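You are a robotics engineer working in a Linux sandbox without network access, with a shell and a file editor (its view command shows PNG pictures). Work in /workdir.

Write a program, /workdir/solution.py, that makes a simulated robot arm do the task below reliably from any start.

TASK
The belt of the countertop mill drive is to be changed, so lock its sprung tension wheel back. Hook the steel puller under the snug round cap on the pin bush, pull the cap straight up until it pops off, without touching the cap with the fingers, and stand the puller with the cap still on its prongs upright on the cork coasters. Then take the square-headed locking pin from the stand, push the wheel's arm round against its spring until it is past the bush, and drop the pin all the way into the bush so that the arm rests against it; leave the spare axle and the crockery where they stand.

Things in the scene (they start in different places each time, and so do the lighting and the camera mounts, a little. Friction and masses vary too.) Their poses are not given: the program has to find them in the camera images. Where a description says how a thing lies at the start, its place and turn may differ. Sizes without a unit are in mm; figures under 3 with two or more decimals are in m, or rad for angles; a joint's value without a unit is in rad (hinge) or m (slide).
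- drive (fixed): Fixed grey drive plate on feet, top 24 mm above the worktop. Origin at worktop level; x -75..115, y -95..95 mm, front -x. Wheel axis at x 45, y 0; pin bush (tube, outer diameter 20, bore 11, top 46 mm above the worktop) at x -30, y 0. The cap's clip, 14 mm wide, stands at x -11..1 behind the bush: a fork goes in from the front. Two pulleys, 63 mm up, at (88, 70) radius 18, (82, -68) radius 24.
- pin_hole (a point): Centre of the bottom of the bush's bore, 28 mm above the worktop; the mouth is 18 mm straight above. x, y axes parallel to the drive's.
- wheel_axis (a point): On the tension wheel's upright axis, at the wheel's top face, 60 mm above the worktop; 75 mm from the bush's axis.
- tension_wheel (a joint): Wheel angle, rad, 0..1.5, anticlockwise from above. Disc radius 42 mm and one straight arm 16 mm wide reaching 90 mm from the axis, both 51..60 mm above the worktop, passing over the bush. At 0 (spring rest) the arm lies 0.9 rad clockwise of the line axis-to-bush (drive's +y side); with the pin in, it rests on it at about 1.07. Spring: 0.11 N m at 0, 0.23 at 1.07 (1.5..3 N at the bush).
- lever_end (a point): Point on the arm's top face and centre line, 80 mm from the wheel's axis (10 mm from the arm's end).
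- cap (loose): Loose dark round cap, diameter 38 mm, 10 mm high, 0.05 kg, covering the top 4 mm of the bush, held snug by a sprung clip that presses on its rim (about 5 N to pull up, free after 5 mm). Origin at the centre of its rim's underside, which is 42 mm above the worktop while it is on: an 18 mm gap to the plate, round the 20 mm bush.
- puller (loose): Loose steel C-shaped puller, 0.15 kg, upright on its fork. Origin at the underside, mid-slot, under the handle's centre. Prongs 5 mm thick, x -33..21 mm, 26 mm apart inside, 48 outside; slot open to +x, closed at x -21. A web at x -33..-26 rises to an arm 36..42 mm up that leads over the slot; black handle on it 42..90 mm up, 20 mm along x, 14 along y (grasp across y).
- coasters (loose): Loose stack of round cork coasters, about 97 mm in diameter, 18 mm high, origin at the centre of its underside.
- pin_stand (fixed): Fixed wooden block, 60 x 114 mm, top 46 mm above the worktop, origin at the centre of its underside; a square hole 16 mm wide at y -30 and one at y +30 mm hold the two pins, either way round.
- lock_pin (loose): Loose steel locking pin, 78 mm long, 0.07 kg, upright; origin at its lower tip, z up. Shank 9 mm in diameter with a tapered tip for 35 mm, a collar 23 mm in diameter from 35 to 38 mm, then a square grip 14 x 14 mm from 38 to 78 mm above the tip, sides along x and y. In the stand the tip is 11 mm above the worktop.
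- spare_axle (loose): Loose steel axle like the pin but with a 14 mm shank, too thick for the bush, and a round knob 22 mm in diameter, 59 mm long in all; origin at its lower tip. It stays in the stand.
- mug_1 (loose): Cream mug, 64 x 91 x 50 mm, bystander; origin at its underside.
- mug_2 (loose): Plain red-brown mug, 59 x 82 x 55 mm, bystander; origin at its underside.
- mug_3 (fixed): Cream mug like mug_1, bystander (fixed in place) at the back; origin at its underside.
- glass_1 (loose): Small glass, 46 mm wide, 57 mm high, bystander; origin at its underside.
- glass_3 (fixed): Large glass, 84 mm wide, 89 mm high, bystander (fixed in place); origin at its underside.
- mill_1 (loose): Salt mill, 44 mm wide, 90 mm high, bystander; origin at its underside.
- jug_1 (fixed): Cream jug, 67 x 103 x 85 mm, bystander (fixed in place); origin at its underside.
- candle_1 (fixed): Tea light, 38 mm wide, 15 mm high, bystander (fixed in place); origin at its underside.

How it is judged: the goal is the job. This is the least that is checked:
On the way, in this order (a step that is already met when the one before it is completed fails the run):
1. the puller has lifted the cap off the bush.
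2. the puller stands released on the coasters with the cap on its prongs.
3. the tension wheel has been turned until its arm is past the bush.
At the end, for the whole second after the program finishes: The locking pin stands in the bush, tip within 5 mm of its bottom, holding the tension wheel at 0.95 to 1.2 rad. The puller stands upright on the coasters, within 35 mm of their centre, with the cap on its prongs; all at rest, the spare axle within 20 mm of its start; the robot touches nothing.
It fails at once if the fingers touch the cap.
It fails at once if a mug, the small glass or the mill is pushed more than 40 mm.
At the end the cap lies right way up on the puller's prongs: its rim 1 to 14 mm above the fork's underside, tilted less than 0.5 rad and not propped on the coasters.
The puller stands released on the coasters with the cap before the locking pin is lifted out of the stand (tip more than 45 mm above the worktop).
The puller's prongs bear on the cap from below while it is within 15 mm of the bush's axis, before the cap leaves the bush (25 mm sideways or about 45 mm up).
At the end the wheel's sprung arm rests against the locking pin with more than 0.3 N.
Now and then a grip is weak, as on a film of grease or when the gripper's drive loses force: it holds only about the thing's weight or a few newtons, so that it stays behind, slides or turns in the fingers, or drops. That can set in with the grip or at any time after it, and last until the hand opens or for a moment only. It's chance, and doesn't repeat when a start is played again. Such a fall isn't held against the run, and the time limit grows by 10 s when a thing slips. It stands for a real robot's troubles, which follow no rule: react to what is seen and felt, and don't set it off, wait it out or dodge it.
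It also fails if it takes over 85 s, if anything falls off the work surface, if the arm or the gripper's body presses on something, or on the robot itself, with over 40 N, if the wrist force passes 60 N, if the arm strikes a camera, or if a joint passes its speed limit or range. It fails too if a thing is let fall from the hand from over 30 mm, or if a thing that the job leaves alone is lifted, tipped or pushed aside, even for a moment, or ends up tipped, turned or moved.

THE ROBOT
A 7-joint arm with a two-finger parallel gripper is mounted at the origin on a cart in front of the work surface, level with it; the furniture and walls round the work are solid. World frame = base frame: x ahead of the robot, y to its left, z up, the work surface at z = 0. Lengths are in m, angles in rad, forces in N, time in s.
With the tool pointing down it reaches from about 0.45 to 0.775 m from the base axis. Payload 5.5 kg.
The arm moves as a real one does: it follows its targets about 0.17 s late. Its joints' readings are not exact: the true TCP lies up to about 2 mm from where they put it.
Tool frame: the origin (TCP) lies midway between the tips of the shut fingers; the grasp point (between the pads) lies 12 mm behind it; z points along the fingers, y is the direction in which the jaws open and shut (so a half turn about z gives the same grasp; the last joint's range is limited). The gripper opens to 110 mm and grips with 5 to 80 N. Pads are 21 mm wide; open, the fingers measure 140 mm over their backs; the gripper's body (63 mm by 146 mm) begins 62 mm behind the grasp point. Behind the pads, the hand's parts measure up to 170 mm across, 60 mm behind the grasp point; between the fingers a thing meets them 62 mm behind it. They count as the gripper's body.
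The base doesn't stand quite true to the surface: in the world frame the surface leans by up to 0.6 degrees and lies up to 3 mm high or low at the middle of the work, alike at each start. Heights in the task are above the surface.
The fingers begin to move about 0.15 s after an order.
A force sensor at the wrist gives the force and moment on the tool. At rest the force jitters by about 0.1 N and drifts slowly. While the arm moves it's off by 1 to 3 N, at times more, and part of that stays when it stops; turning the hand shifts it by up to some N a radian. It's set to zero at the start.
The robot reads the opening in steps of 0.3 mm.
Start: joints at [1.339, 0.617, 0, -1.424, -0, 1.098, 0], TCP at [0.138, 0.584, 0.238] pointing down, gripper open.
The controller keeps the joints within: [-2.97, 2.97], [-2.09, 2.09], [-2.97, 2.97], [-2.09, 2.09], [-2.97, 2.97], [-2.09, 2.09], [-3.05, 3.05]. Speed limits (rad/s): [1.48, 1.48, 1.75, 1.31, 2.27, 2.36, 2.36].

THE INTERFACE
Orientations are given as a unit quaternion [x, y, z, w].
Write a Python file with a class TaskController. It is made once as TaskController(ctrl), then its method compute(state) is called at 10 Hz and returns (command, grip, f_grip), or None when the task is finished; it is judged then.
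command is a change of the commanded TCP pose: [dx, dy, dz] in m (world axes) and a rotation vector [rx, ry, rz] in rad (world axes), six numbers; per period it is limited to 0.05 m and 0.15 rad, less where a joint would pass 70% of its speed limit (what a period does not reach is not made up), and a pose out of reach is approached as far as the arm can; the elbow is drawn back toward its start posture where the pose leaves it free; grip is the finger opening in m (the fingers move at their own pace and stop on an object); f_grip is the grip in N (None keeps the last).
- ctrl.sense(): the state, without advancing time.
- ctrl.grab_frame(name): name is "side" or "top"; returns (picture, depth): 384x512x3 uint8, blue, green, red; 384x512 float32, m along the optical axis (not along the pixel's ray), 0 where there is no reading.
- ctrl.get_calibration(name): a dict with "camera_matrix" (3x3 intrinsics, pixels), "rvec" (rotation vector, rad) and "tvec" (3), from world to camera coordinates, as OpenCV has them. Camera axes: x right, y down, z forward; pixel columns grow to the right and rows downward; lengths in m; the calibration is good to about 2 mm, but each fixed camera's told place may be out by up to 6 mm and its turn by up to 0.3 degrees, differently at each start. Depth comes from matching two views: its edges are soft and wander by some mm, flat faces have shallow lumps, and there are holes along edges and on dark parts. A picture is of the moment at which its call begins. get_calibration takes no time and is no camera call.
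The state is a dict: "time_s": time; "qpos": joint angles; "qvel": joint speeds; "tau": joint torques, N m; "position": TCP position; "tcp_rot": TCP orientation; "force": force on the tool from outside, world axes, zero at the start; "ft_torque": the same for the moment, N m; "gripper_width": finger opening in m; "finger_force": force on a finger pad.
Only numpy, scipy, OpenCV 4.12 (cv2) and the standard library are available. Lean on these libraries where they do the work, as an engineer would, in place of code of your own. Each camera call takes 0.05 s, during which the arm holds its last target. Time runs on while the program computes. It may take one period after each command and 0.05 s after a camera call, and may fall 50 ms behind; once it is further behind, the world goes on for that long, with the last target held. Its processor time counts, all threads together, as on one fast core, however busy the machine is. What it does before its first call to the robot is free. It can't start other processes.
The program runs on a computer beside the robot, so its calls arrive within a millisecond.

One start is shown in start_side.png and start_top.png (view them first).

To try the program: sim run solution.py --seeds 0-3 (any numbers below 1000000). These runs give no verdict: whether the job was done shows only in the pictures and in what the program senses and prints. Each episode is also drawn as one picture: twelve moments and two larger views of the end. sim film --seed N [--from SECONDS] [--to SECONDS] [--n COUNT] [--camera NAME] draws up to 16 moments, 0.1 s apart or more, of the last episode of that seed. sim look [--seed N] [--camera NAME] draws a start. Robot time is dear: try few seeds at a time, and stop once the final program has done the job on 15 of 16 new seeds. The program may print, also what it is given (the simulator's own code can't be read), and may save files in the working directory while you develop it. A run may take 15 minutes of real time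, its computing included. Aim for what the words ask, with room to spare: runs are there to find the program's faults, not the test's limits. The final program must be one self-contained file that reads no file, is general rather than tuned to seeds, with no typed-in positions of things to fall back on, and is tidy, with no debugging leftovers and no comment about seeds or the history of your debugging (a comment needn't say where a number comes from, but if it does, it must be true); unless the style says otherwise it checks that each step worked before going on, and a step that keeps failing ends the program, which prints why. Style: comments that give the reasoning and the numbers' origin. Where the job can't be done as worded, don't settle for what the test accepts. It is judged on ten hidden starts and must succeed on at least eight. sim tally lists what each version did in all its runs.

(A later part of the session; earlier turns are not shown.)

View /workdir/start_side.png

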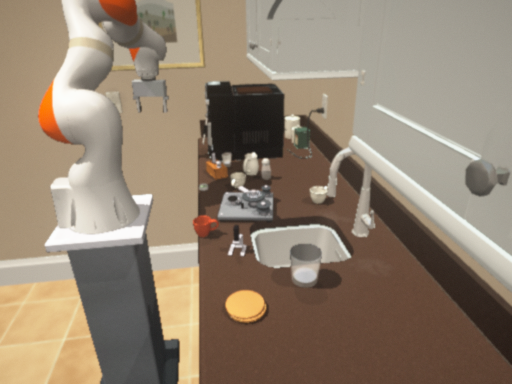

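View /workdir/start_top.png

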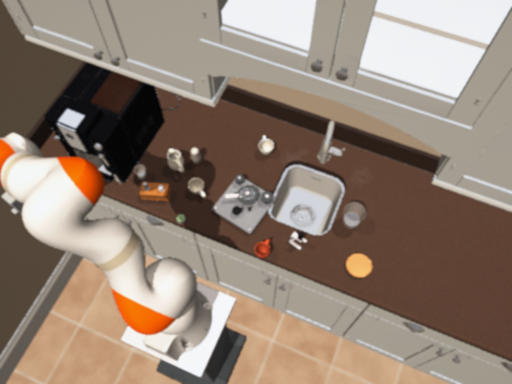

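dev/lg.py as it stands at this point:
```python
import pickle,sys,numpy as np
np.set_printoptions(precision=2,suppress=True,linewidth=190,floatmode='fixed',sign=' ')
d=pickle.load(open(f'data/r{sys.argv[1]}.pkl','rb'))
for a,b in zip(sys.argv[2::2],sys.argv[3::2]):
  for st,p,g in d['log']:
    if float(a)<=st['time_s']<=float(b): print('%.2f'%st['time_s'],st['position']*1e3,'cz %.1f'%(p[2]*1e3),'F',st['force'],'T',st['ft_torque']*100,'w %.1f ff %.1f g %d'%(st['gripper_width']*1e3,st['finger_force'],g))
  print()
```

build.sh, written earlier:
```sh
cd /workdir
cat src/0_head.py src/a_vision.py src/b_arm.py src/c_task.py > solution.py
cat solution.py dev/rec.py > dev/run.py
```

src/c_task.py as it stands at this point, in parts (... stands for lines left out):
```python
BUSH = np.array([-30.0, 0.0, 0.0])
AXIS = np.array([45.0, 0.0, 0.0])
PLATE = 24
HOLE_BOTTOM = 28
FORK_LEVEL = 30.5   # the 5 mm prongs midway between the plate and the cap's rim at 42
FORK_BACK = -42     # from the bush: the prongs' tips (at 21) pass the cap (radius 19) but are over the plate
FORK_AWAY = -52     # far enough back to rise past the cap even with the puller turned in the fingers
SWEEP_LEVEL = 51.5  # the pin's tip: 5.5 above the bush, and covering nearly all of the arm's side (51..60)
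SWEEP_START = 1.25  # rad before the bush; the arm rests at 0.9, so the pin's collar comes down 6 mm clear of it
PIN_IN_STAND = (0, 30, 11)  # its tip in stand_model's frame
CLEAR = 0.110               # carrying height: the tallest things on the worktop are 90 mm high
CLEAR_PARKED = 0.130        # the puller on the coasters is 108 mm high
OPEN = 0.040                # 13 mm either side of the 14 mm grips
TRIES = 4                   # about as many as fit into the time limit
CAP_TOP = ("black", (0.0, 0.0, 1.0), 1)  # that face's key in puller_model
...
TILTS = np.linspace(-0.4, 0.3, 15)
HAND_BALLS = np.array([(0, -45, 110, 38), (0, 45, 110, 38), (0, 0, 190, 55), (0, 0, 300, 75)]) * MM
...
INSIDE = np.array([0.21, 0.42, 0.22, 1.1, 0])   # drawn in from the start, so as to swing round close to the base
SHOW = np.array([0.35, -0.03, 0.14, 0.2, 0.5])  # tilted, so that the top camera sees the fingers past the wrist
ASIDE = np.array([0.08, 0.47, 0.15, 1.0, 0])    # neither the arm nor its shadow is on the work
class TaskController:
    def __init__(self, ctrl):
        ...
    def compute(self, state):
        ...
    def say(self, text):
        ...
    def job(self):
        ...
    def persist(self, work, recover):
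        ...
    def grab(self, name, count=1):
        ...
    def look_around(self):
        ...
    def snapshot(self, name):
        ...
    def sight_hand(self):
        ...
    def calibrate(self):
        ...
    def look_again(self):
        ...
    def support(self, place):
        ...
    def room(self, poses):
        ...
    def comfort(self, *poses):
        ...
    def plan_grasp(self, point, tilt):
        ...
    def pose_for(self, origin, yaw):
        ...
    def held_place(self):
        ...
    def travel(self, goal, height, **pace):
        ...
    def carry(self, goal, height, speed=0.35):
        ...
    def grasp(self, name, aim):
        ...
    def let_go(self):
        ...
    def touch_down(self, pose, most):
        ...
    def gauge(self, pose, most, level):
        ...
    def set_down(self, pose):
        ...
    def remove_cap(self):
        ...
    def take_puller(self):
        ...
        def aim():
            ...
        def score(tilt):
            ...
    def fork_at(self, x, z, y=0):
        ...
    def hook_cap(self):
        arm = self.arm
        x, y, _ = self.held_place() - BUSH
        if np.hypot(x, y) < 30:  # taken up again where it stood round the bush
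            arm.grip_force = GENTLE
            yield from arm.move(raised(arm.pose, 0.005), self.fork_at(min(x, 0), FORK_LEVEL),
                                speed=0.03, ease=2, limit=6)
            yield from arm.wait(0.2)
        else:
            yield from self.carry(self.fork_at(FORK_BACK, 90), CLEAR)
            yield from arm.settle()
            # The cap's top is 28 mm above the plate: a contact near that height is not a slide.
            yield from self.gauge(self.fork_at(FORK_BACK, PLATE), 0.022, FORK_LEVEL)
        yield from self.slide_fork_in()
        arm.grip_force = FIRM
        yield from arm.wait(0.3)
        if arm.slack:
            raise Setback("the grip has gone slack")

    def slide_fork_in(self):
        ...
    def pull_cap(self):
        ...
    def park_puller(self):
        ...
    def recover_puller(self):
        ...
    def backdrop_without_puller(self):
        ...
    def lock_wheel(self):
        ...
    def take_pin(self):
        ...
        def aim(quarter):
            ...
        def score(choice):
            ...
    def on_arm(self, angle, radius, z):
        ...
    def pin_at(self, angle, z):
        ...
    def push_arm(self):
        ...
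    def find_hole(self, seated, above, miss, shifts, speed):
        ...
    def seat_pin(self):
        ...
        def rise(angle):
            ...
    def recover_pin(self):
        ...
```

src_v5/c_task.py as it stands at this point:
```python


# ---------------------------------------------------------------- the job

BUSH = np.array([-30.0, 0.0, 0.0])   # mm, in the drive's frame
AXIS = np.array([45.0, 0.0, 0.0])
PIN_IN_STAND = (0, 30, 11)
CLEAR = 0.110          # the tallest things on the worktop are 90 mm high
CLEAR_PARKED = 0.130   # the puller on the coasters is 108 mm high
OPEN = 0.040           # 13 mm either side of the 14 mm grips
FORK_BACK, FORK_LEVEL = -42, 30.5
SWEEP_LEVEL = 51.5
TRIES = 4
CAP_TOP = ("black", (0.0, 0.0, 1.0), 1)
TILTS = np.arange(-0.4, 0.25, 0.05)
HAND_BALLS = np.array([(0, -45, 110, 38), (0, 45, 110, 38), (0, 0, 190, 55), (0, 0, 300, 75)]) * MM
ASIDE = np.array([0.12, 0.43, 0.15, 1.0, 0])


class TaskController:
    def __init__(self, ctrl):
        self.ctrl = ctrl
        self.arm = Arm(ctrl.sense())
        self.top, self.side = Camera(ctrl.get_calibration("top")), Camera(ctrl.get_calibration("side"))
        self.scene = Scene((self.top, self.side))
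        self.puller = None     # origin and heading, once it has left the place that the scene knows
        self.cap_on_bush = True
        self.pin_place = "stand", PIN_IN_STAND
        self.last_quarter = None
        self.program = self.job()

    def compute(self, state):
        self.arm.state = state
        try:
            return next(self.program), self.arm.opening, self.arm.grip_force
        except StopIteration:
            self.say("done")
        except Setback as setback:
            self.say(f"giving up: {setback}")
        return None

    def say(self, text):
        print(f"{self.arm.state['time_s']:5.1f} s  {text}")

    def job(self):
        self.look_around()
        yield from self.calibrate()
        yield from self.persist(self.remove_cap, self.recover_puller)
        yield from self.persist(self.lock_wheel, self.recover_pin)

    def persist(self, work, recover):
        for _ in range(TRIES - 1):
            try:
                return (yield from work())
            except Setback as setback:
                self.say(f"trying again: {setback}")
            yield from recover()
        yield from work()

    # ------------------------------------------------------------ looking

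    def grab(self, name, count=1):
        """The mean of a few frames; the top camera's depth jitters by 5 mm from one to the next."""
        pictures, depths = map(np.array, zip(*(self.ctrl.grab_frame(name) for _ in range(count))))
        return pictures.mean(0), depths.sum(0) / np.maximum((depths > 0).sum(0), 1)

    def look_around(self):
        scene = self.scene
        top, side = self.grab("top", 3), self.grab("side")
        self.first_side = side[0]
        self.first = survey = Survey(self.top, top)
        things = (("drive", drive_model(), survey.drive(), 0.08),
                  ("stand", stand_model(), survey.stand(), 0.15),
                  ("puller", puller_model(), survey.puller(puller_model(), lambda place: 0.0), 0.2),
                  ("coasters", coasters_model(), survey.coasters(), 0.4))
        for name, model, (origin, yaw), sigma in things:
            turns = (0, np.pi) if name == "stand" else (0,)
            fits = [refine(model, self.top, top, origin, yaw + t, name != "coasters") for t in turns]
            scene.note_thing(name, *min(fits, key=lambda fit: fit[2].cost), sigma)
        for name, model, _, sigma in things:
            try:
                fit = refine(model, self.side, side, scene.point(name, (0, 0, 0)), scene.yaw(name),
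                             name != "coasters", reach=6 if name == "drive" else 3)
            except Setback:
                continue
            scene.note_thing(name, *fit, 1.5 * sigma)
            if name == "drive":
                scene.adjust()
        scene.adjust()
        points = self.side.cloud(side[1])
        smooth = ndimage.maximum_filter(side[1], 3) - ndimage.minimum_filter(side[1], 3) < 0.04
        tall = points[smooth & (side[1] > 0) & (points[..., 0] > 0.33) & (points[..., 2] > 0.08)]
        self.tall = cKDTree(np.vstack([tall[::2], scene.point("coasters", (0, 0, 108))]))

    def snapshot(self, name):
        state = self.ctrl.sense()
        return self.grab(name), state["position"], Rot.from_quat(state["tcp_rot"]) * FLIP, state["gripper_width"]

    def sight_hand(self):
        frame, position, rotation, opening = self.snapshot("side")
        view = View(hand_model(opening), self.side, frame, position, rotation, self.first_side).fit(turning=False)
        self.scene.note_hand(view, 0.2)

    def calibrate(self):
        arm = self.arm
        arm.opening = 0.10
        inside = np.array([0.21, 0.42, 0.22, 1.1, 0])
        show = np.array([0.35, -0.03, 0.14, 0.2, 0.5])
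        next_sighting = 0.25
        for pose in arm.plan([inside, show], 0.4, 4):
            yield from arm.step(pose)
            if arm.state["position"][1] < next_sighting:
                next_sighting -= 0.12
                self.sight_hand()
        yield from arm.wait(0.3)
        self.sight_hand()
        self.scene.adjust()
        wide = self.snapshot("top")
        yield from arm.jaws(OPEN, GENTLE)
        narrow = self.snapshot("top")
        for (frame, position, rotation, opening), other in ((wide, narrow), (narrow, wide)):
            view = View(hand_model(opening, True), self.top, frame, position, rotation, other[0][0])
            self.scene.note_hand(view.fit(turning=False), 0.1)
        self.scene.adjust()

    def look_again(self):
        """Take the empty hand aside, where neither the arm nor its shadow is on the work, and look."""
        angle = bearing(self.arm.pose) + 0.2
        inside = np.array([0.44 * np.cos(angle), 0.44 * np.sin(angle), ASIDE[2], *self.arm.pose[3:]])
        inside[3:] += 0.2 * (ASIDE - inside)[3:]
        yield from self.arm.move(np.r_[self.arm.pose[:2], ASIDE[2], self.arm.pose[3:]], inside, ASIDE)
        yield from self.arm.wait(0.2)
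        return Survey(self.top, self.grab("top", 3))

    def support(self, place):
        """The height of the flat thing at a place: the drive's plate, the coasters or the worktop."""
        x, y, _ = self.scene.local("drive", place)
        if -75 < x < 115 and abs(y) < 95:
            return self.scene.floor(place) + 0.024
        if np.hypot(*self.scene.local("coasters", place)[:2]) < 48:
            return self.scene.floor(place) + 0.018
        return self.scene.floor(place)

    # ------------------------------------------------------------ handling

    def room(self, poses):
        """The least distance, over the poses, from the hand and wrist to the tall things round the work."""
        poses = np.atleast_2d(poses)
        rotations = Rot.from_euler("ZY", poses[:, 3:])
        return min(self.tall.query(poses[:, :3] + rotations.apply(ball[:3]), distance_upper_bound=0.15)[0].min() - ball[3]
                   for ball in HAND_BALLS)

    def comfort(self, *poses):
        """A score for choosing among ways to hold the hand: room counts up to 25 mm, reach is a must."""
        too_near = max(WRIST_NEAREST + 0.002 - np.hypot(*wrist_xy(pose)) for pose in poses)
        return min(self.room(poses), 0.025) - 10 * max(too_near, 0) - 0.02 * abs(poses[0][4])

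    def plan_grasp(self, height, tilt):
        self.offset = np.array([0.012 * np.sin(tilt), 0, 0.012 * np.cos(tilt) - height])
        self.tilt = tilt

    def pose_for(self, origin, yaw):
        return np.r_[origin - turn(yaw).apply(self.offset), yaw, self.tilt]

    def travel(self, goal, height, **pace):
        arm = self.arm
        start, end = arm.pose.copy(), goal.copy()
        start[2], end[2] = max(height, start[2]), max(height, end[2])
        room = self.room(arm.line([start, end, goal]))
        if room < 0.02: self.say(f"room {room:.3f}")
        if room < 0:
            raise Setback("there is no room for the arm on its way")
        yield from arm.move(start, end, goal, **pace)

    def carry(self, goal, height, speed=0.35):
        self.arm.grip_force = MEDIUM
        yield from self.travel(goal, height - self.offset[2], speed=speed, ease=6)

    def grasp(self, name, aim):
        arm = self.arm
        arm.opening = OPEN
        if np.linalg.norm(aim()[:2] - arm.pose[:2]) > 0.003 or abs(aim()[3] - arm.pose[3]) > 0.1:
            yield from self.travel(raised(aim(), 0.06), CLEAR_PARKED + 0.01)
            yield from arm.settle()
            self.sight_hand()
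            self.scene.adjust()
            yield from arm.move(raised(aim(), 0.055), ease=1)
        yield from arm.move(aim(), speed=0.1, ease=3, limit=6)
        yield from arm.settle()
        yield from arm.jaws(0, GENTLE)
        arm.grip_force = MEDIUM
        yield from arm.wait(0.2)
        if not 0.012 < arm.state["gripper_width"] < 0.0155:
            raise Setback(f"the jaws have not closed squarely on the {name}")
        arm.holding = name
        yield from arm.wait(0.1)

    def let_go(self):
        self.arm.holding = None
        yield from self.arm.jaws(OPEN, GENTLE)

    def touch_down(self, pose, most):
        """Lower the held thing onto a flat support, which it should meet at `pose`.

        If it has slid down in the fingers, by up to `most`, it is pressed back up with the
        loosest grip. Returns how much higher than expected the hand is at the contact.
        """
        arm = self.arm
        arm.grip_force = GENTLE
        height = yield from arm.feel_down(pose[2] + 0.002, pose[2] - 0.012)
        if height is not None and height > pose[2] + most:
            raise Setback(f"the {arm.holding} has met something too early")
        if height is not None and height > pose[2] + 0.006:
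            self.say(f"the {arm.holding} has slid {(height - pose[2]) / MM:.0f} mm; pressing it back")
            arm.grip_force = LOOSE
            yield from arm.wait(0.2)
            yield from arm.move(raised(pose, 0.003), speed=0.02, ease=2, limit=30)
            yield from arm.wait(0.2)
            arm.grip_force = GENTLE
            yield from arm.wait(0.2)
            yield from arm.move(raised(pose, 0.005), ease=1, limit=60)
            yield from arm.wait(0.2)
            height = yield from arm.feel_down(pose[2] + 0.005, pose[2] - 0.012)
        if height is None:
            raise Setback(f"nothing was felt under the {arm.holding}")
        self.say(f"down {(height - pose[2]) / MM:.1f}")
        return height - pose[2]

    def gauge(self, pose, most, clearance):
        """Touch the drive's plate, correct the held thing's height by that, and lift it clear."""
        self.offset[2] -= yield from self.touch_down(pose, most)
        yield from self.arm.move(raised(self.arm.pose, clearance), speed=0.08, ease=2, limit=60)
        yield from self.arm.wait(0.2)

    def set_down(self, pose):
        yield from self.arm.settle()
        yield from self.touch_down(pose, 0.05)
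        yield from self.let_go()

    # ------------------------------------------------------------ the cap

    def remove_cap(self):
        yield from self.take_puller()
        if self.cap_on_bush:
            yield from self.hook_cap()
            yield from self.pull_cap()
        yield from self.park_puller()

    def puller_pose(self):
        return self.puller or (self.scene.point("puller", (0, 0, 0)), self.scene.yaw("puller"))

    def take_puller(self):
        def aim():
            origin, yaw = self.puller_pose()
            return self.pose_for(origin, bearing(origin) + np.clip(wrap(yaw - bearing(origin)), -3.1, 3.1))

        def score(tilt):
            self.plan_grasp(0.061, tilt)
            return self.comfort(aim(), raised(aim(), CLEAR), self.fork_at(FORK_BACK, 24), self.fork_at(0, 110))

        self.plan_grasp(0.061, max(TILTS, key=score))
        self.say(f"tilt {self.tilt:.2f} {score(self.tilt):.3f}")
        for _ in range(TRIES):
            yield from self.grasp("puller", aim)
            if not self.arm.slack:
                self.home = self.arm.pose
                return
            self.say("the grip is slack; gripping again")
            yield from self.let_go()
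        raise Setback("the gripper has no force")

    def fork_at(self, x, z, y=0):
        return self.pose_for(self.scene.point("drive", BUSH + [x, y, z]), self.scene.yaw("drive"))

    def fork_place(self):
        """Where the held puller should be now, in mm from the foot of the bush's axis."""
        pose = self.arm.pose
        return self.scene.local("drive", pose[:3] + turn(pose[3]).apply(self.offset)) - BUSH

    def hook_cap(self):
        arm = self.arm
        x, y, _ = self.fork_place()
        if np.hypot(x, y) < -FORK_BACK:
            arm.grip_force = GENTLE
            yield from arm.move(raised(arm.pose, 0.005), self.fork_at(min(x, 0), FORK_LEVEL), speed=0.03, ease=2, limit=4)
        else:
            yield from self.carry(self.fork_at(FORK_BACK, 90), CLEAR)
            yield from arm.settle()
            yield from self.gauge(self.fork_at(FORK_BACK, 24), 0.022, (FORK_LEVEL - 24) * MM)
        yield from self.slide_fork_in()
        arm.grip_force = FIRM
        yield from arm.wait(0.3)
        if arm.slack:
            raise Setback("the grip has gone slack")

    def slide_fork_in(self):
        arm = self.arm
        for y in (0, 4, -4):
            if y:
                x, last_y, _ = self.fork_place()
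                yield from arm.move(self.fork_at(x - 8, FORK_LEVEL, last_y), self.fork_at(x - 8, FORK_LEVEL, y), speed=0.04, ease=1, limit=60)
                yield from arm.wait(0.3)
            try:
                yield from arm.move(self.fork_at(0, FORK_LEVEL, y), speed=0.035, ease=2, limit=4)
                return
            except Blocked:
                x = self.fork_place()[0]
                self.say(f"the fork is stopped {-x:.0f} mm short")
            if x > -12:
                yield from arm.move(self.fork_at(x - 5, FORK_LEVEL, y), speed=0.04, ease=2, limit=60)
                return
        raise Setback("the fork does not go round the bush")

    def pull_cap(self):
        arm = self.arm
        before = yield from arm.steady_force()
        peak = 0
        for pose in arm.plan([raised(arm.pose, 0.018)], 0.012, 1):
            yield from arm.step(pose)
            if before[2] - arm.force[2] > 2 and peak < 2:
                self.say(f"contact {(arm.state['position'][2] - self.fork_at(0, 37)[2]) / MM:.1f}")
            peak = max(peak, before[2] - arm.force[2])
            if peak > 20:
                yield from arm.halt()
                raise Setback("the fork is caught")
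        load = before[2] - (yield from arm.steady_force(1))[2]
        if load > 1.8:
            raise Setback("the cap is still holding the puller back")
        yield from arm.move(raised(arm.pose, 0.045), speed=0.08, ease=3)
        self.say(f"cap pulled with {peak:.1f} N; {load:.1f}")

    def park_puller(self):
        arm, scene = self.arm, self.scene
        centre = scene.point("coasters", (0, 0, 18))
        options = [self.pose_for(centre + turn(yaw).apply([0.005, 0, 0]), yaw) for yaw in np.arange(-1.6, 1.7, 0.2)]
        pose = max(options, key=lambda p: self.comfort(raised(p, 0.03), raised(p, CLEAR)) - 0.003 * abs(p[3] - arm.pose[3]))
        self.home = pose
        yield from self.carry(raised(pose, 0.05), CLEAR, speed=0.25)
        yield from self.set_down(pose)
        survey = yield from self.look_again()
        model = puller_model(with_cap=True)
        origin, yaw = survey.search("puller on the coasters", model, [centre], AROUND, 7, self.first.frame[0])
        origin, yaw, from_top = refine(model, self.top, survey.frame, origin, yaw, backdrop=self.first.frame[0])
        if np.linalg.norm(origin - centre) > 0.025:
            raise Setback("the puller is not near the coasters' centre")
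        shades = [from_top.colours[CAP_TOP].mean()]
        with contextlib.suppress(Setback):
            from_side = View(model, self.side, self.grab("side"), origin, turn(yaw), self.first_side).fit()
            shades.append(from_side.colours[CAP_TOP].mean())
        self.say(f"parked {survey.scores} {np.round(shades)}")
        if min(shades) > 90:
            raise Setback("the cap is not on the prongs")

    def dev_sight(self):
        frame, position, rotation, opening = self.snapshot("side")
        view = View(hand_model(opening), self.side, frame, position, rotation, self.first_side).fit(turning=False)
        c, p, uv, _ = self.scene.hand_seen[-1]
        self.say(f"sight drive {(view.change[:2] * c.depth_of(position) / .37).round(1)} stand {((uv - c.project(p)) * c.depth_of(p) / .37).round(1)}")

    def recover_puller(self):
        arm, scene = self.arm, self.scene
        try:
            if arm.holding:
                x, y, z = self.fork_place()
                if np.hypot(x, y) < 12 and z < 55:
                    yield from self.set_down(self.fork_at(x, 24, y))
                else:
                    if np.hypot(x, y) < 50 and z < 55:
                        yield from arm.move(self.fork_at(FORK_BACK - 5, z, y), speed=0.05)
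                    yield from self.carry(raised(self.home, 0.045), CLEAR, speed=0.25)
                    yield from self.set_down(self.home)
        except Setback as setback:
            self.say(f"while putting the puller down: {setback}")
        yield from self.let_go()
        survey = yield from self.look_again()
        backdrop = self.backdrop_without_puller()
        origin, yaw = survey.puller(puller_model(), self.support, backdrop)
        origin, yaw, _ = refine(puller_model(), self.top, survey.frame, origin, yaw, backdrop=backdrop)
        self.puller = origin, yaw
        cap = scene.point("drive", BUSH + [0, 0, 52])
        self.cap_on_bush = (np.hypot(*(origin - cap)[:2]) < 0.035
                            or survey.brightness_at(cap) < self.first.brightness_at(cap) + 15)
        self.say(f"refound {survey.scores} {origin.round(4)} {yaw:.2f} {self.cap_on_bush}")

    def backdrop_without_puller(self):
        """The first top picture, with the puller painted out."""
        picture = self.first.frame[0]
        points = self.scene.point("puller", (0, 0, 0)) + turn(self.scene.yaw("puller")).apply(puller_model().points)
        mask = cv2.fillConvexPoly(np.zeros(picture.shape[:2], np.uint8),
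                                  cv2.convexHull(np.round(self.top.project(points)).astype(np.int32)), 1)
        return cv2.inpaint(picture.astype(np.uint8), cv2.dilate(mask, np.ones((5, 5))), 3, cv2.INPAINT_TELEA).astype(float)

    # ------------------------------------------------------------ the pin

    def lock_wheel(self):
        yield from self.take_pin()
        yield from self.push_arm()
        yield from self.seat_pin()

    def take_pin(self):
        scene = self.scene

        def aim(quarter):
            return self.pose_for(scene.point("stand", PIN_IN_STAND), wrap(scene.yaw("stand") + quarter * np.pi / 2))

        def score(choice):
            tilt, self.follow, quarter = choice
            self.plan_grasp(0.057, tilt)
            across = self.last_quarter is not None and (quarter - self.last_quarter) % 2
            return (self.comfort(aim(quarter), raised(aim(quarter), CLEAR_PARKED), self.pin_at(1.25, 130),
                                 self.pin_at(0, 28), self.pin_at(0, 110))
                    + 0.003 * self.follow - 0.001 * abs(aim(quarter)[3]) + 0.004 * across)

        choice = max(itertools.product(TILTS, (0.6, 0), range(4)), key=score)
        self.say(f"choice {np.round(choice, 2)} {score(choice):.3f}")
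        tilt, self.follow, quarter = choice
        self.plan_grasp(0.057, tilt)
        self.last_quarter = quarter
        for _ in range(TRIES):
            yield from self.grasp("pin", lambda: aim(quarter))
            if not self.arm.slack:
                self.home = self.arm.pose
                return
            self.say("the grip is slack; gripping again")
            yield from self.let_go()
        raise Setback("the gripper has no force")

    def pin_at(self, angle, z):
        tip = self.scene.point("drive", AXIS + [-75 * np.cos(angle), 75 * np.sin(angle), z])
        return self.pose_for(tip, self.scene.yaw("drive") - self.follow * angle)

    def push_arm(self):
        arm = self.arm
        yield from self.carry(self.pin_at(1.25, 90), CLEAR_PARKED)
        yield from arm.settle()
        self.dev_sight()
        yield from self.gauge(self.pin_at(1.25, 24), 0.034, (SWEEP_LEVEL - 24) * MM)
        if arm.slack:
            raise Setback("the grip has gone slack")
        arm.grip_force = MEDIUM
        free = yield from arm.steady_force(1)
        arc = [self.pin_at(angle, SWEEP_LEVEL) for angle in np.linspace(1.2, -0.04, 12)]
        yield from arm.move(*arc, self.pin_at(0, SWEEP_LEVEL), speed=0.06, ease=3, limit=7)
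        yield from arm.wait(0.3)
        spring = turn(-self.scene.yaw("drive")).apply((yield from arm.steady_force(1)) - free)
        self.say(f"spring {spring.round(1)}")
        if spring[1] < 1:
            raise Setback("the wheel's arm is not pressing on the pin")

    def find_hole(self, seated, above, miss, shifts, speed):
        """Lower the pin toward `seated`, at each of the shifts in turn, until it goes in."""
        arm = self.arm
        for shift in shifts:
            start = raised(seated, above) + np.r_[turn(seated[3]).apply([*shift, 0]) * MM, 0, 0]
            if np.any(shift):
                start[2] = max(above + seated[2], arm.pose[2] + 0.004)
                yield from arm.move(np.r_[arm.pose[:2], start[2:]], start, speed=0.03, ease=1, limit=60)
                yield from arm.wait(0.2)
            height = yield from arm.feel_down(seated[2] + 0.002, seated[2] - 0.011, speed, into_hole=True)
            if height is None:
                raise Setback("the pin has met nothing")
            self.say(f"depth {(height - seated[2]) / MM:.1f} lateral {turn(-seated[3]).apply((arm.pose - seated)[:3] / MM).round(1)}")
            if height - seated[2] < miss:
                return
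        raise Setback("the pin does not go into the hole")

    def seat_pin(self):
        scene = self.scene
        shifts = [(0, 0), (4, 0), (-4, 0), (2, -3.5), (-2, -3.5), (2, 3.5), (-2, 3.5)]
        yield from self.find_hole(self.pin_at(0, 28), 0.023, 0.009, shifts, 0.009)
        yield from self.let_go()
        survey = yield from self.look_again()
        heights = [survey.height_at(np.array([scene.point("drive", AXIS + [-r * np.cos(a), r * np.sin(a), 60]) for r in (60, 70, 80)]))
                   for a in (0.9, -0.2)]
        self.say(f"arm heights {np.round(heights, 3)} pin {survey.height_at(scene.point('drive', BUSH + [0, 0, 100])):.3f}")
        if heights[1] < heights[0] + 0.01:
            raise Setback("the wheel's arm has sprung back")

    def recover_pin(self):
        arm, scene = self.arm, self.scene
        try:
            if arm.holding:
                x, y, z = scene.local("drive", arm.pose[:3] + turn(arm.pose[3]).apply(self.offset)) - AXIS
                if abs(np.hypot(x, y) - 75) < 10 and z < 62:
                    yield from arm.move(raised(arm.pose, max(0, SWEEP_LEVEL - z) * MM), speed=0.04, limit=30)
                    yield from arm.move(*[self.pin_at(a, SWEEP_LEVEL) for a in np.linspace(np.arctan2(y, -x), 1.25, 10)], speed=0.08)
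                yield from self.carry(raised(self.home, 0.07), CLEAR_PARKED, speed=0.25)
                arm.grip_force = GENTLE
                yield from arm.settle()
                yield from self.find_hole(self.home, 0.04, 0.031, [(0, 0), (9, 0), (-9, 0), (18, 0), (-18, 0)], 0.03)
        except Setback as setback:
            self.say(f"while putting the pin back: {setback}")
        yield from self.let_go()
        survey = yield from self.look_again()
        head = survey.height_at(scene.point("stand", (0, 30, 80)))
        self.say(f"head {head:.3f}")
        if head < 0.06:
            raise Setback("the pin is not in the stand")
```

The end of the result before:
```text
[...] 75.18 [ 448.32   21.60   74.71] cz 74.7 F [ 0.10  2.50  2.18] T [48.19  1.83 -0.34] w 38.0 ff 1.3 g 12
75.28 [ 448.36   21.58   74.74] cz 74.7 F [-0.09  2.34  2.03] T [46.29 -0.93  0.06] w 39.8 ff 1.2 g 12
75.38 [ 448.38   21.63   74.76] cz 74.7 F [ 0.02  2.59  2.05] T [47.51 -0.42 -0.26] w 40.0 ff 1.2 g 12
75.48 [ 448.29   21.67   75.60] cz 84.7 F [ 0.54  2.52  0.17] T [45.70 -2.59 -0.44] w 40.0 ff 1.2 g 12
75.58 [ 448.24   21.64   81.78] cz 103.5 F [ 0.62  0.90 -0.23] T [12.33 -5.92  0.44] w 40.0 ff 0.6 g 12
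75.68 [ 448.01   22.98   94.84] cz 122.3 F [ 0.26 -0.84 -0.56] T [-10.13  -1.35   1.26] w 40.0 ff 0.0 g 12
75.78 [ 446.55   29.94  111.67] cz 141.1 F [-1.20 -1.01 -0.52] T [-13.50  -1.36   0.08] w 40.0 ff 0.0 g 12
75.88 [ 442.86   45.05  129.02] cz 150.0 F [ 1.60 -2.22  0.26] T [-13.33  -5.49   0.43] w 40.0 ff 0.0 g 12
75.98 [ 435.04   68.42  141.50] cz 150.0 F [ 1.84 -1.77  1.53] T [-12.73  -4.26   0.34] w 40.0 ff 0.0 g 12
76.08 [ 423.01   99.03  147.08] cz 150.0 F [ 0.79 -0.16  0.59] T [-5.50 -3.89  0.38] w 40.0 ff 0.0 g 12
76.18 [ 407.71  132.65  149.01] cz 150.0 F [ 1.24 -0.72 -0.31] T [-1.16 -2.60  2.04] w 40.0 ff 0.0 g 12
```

```bash
cd /workdir
python3 - <<'EOF'
p='src/c_task.py'; s=open(p).read()
s=s.replace('''            # The cap's top is 28 mm above the plate: a contact near that height is not a slide.
            yield from self.gauge(self.fork_at(FORK_BACK, PLATE), 0.022, FORK_LEVEL)''','''            # A contact over 12 mm early may be the cap, met by a puller that has turned in the fingers.
            yield from self.gauge(self.fork_at(FORK_BACK, PLATE), 0.012, FORK_LEVEL)''')
old=s[s.index("    def seat_pin(self):"):s.index("        survey = yield from self.look_again()\n\n        def rise")]
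s=s.replace(old,'''    def bush_holds_pin(self):
        """Ease the pin off the bottom and move it the way the spring pushes: the bore stops it within 2 mm."""
        arm = self.arm
        yield from arm.move(raised(arm.pose, 0.0006), ease=1)
        yield from arm.wait(0.3)
        try:
            yield from arm.move(arm.pose + np.r_[turn(arm.pose[3]).apply([0, 0.005, 0]), 0, 0],
                                speed=0.004, ease=1, limit=4)
        except Blocked:
            return True
        return False

    def seat_pin(self):
        # The taper finds the bore from a few mm off, so the tries are 4 mm apart. The bore is 18 deep:
        # a stop in its lower half is the bottom.
        shifts = np.array([(0, 0), (4, 0), (-4, 0), (2, -3.5), (-2, -3.5), (2, 3.5), (-2, 3.5)])
        for _ in range(2):
            yield from self.find_hole(self.pin_at(0, HOLE_BOTTOM), 0.023, 0.009, shifts, 0.009)
            if (yield from self.bush_holds_pin()):
                break
            # A pin that has turned in the fingers can slide down the bush's outside to the plate, which
            # feels much the same. The bore is then 14.5 mm (the two radii) back the way it was led.
            self.say("the pin is beside the bush")
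            x = (self.held_place() - BUSH)[0]
            shifts = shifts[:3] + [x - 14.5 * np.sign(x), 0]
        else:
            raise Setback("the pin does not find the bore")
        yield from self.let_go()
''')
open(p,'w').write(s)
EOF
sh dev/build.sh
cat dev/run.py dev/injB.py > dev/runB.py; echo "TaskController.done = ('puller',)" >> dev/runB.py
cat dev/run.py dev/injB.py > dev/runB1.py; echo "TaskController.done = ('pin',)" >> dev/runB1.py
sim run dev/runB.py --seeds 24 | cut -c1-260 | grep -v -e printed
sim run dev/runB1.py --seeds 26 | cut -c1-260 | grep -v -e printed
```

```text
seed 24: ran (64.57 s, 0.52 s of it while the program computed)
  peaks (forces smoothed over 0.04 s; joint_speed as a share of its limit): {'wrist_N': 20.29, 'joint_speed': 0.62}
      8.4 s  grasped puller tilt 0.10 at [ 0.427  0.331  0.054 -1.544  0.1  ]
     14.5 s  down -2.1
     18.5 s  the cap took 5.7 N to pull
     24.5 s  down -1.0
     28.3 s  the puller stands on the coasters with the cap
     34.8 s  the grip is slack; gripping again
     36.0 s  grasped pin tilt -0.12 at [ 0.462 -0.513  0.057 -0.243 -0.12 ]
     36.0 s  INJECT turn
     41.5 s  down 3.3
     45.0 s  the wheel's arm is past the bush and presses with 2.6 N
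     46.2 s  the pin is stopped 17 mm short
     48.0 s  the pin is stopped 16 mm short
     52.6 s  in hole [-7.1  0.3 -2.1]
     54.3 s  the pin is beside the bush
     59.4 s  in hole [ 7.8  0.2 -0.6]
     63.1 s  the pin is at the bottom of the bush and holds the wheel
     63.1 s  done
    id 26628 heights [43, 43, 20, 50] peakF 22 {'drive': [0.486, 0.022, 0.005], 'stand': [0.468, -0.484, 2.899], 'puller': [0.427, 0.326, -1.544], 'coasters': [0.418, -0.339, 0.0]}
seed 24 drawn, picture: /workdir/pics/film_54_24.png
1 run
seed 26: ran (76.26 s, 0.61 s of it while the program computed)
  peaks (forces smoothed over 0.04 s; joint_speed as a share of its limit): {'wrist_N': 21.25, 'joint_speed': 0.59}
      9.3 s  grasped puller tilt 0.25 at [ 0.374 -0.345  0.054 -3.33   0.25 ]
      9.3 s  INJECT turn
     14.9 s  trying again: the puller has met something too early
     21.1 s  down 3.4
     25.6 s  refound [ 0.341 -0.338  0.001] 2.97 cap_on True
     32.1 s  grasped puller tilt -0.00 at [ 0.345 -0.339  0.054 -3.313 -0.   ]
     38.5 s  down 1.1
     42.5 s  the cap took 4.8 N to pull
     49.4 s  down -1.7
     53.9 s  the puller stands on the coasters with the cap
     58.0 s  grasped pin tilt -0.25 at [ 0.391  0.314  0.06  -0.399 -0.25 ]
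     63.8 s  down -1.3
     67.2 s  the wheel's arm is past the bush and presses with 2.9 N
     70.8 s  in hole [ 1.4  0.3 -0.6]
     74.8 s  the pin is at the bottom of the bush and holds the wheel
     74.8 s  done
    id 28577 heights [55, 42, 24, 47] peakF 22 {'drive': [0.589, 0.004, 0.124], 'stand': [0.4, 0.343, 2.743], 'puller': [0.367, -0.344, 2.953], 'coasters': [0.414, -0.503, 0.0]}
seed 26 drawn, picture: /workdir/pics/film_55_26.png
1 run
```

View /workdir/pics/film_54_24.png

View /workdir/pics/film_55_26.png

```bash
cd /workdir; python3 dev/lg.py 28577 70.5 72.8;  python3 dev/lg.py 26628 52.6 54.4 59.3 61.2
```

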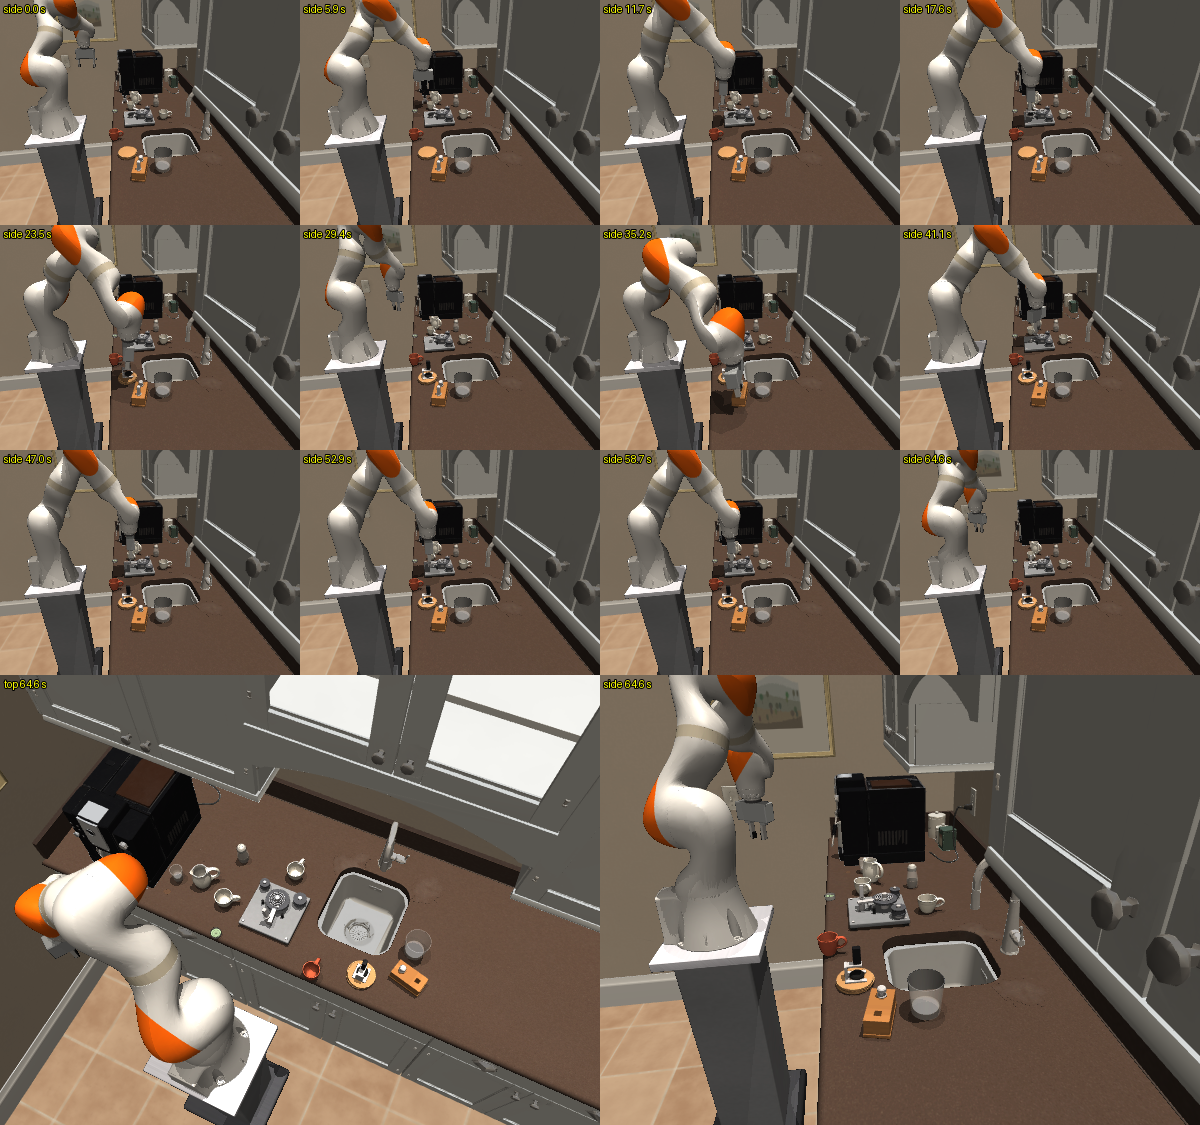

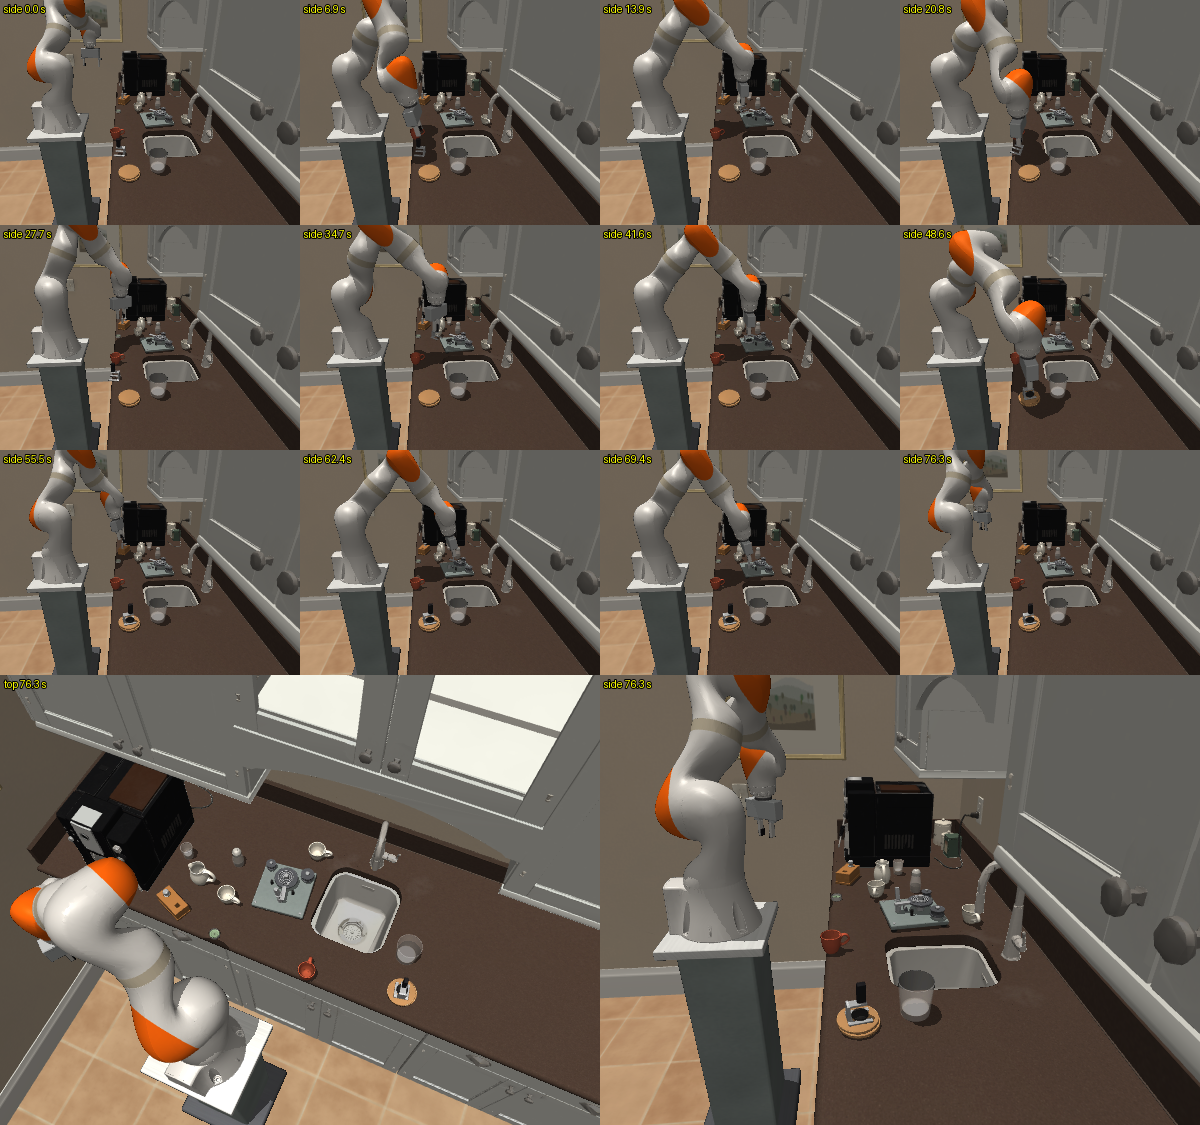

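```text
70.55 [ 563.26    1.31   73.33] cz 72.7 F [-0.75  3.05 -0.18] T [ 58.47  58.22  14.35] w 14.0 ff 20.0 g 20
70.65 [ 563.27    1.34   72.97] cz 72.3 F [-2.24  3.18  5.17] T [ 61.54  59.23  15.43] w 14.0 ff 20.0 g 20
70.75 [ 563.38    1.36   72.79] cz 73.0 F [-2.58  3.09  8.70] T [ 58.01  56.89  14.93] w 14.0 ff 20.0 g 20
70.85 [ 563.39    1.39   72.98] cz 73.6 F [-1.29  2.32  3.57] T [ 42.56  45.48  11.47] w 14.0 ff 20.0 g 20
70.95 [ 563.23    1.46   73.20] cz 73.6 F [-0.46  2.88 -0.76] T [ 53.18  51.91  13.14] w 14.0 ff 20.0 g 20
71.05 [ 563.14    1.54   73.37] cz 73.6 F [-0.64  2.86 -1.04] T [ 53.67  56.99  13.92] w 14.0 ff 20.0 g 20
71.15 [ 563.17    1.55   73.45] cz 73.6 F [-0.48  2.96 -1.11] T [ 54.02  56.25  14.16] w 14.0 ff 20.0 g 20
71.25 [ 563.17    1.56   73.47] cz 73.6 F [-0.64  2.74 -1.10] T [ 53.82  54.33  14.11] w 14.0 ff 20.0 g 20
71.35 [ 563.08    1.76   73.46] cz 73.6 F [-0.64  2.48 -1.29] T [ 43.76  54.11  12.48] w 14.0 ff 20.0 g 20
71.45 [ 563.10    2.04   73.49] cz 73.6 F [ 0.15  1.43 -1.16] T [ 13.81  34.52   6.09] w 14.0 ff 20.0 g 20
71.55 [ 563.22    2.30   73.56] cz 73.6 F [ 1.47 -0.06 -1.60] T [-11.65  10.53  -1.28] w 14.0 ff 20.0 g 20
71.65 [ 563.27    2.56   73.63] cz 73.6 F [ 2.06 -2.76 -1.71] T [-75.11  -0.43 -12.75] w 14.0 ff 20.0 g 20
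71.75 [ 563.26    2.59   73.59] cz 73.6 F [ 2.02 -4.03 -2.10] T [-111.54   -4.02  -21.07] w 14.0 ff 20.0 g 20
71.85 [ 563.28    2.59   73.61] cz 73.6 F [ 1.72 -2.11 -2.23] T [-63.89   5.42 -12.02] w 14.0 ff 12.0 g 12
71.95 [ 563.23    2.63   73.59] cz 73.6 F [ 0.32  0.23 -0.30] T [-0.53 39.68  1.62] w 23.2 ff 0.2 g 12
72.05 [ 563.22    2.61   73.61] cz 73.6 F [ 0.29 -0.09 -0.23] T [-5.58 37.65  0.59] w 38.0 ff 0.0 g 12
72.15 [ 563.25    2.60   73.62] cz 73.6 F [ 0.07  0.16 -0.27] T [-4.56 38.04 -0.22] w 39.8 ff 0.0 g 12
72.25 [ 563.24    2.60   73.62] cz 73.6 F [ 0.18  0.16 -0.24] T [-5.33 37.43  0.52] w 40.0 ff 0.0 g 12
72.35 [ 563.12    2.60   74.43] cz 83.4 F [ 0.36  0.23 -1.53] T [-6.74 40.34  0.42] w 40.0 ff 0.0 g 12
72.45 [ 563.08    2.62   80.51] cz 102.5 F [ 0.10  0.01 -2.47] T [-6.56 41.14  0.85] w 40.0 ff 0.0 g 12
72.55 [ 562.44    3.12   93.78] cz 121.6 F [ 0.04 -0.36 -1.56] T [-10.54  33.44  -1.33] w 40.0 ff 0.0 g 12
72.65 [ 557.73    6.37  110.98] cz 140.7 F [ 2.03 -0.74 -1.25] T [-12.65  28.53  -2.08] w 40.0 ff 0.0 g 12
72.75 [ 546.82   14.08  128.76] cz 150.0 F [ 1.59 -1.00  0.82] T [-14.39  25.58  -2.24] w 40.0 ff 0.0 g 12

52.62 [ 448.48   21.84   74.72] cz 75.0 F [-1.91  2.72  7.92] T [ 47.47  49.17   0.20] w 14.0 ff 20.0 g 20
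52.72 [ 448.41   21.87   74.88] cz 75.6 F [-1.32  2.87  2.99] T [49.42 31.90 -0.61] w 14.0 ff 20.0 g 20
52.82 [ 448.39   21.91   75.20] cz 75.6 F [-0.80  3.00 -0.62] T [ 52.14  21.62   0.61] w 14.0 ff 20.0 g 20
52.92 [ 448.34   21.90   75.38] cz 75.6 F [-0.76  3.10 -1.06] T [ 52.70  18.15   0.14] w 14.0 ff 20.0 g 20
53.02 [ 448.34   21.87   75.45] cz 75.6 F [-0.55  2.60 -0.95] T [ 53.07  17.49   0.03] w 14.0 ff 20.0 g 20
53.12 [ 448.37   21.95   75.50] cz 75.6 F [-0.47  2.66 -0.84] T [ 50.43  16.18   0.16] w 14.0 ff 20.0 g 20
53.22 [ 448.38   22.15   75.52] cz 75.6 F [-0.54  2.79 -0.81] T [ 51.18  17.82   0.06] w 14.0 ff 20.0 g 20
53.32 [ 448.37   22.45   75.52] cz 75.6 F [-0.61  2.70 -1.00] T [51.59 18.92 -0.48] w 14.0 ff 20.0 g 20
53.42 [ 448.31   22.82   75.50] cz 75.6 F [-0.85  2.65 -0.83] T [50.23 21.27 -0.19] w 14.0 ff 20.0 g 20
53.52 [ 448.35   23.19   75.52] cz 75.6 F [-0.97  2.74 -0.76] T [ 51.30  22.24   0.09] w 14.0 ff 20.0 g 20
53.62 [ 448.33   23.57   75.49] cz 75.6 F [-0.89  2.68 -0.97] T [50.93 22.20 -0.01] w 14.0 ff 20.0 g 20
53.72 [ 448.33   23.98   75.51] cz 75.6 F [-0.88  2.66 -1.00] T [ 50.48  23.84   0.32] w 14.0 ff 20.0 g 20
53.82 [ 448.32   24.34   75.52] cz 75.6 F [-0.88  2.66 -0.87] T [51.49 23.44 -0.24] w 14.0 ff 20.0 g 20
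53.92 [ 448.33   24.73   75.52] cz 75.6 F [-0.70  3.02 -0.49] T [ 50.62  23.71   0.50] w 14.0 ff 20.0 g 20
54.02 [ 448.31   25.11   75.49] cz 75.6 F [-0.82  3.00 -0.82] T [ 51.21  22.39   0.80] w 14.0 ff 20.0 g 20
54.12 [ 448.34   25.50   75.51] cz 75.6 F [-0.91  3.03 -0.78] T [ 52.40  20.10   0.44] w 14.0 ff 20.0 g 20
54.22 [ 448.36   25.87   75.53] cz 75.6 F [-0.67  2.83 -0.60] T [52.43 18.53 -0.28] w 14.0 ff 20.0 g 20
54.32 [ 448.34   26.29   75.53] cz 75.6 F [-0.66  2.58 -0.69] T [51.84 17.23 -0.08] w 14.0 ff 20.0 g 20

59.32 [ 463.39   21.71   76.46] cz 75.8 F [-0.83  3.89  4.28] T [70.05 22.30 -0.17] w 14.0 ff 20.0 g 20
59.42 [ 463.48   21.71   76.25] cz 76.5 F [-1.00  3.45  8.42] T [63.64 38.93 -0.43] w 14.0 ff 20.0 g 20
59.52 [ 463.41   21.76   76.40] cz 77.1 F [-0.85  2.53  3.18] T [46.54 27.03 -0.25] w 14.0 ff 20.0 g 20
59.62 [ 463.37   21.80   76.73] cz 77.1 F [-0.44  3.35 -1.13] T [62.68 10.73 -1.16] w 14.0 ff 20.0 g 20
59.72 [ 463.36   21.86   76.92] cz 77.1 F [-0.15  3.26 -1.63] T [ 61.39   8.99   0.21] w 14.0 ff 20.0 g 20
59.82 [ 463.31   21.86   76.98] cz 77.1 F [-0.30  3.14 -1.63] T [ 61.42   9.19   0.43] w 14.0 ff 20.0 g 20
59.92 [ 463.32   21.90   77.01] cz 77.1 F [-0.11  2.95 -1.60] T [58.00  8.97 -0.35] w 14.0 ff 20.0 g 20
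60.02 [ 463.33   22.06   77.02] cz 77.1 F [-0.29  2.01 -1.52] T [ 33.87   8.40   0.83] w 14.0 ff 20.0 g 20
60.12 [ 463.33   22.28   77.03] cz 77.1 F [-0.20 -0.05 -1.26] T [-16.41   7.55   2.11] w 14.0 ff 20.0 g 20
60.22 [ 463.35   22.52   77.03] cz 77.1 F [-0.34 -2.56 -0.99] T [-79.16   7.79   4.11] w 14.0 ff 20.0 g 20
60.32 [ 463.28   22.72   77.02] cz 77.1 F [-0.74 -5.27 -0.69] T [-144.10    8.86    7.00] w 14.0 ff 20.0 g 20
60.42 [ 463.32   22.85   77.03] cz 77.0 F [-0.45 -6.54  0.08] T [-176.87    8.05    7.41] w 14.0 ff 20.1 g 20
60.52 [ 463.32   22.69   77.03] cz 77.0 F [-0.05 -4.06  0.27] T [-116.48   -0.16    6.19] w 14.0 ff 12.0 g 12
60.62 [ 463.26   22.75   77.02] cz 77.0 F [ 0.06  0.77 -0.30] T [ 5.92  3.17  1.20] w 23.2 ff 0.2 g 12
60.72 [ 463.26   22.73   77.01] cz 77.0 F [-0.02  0.45 -0.11] T [-0.26  0.54  1.73] w 38.0 ff 0.0 g 12
60.82 [ 463.26   22.73   77.00] cz 77.0 F [-0.12  0.45 -0.05] T [-1.18  0.66  1.36] w 39.8 ff 0.0 g 12
60.92 [ 463.28   22.72   77.02] cz 77.0 F [-0.39  0.33 -0.23] T [-1.07  0.94  1.05] w 40.0 ff 0.0 g 12
61.02 [ 463.17   22.70   77.88] cz 87.0 F [ 0.05  0.07 -1.27] T [-1.53  0.46  0.63] w 40.0 ff 0.0 g 12
61.12 [ 463.15   22.85   84.03] cz 105.2 F [-0.74 -0.73 -1.32] T [-2.01 -0.01  1.95] w 40.0 ff 0.0 g 12
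```

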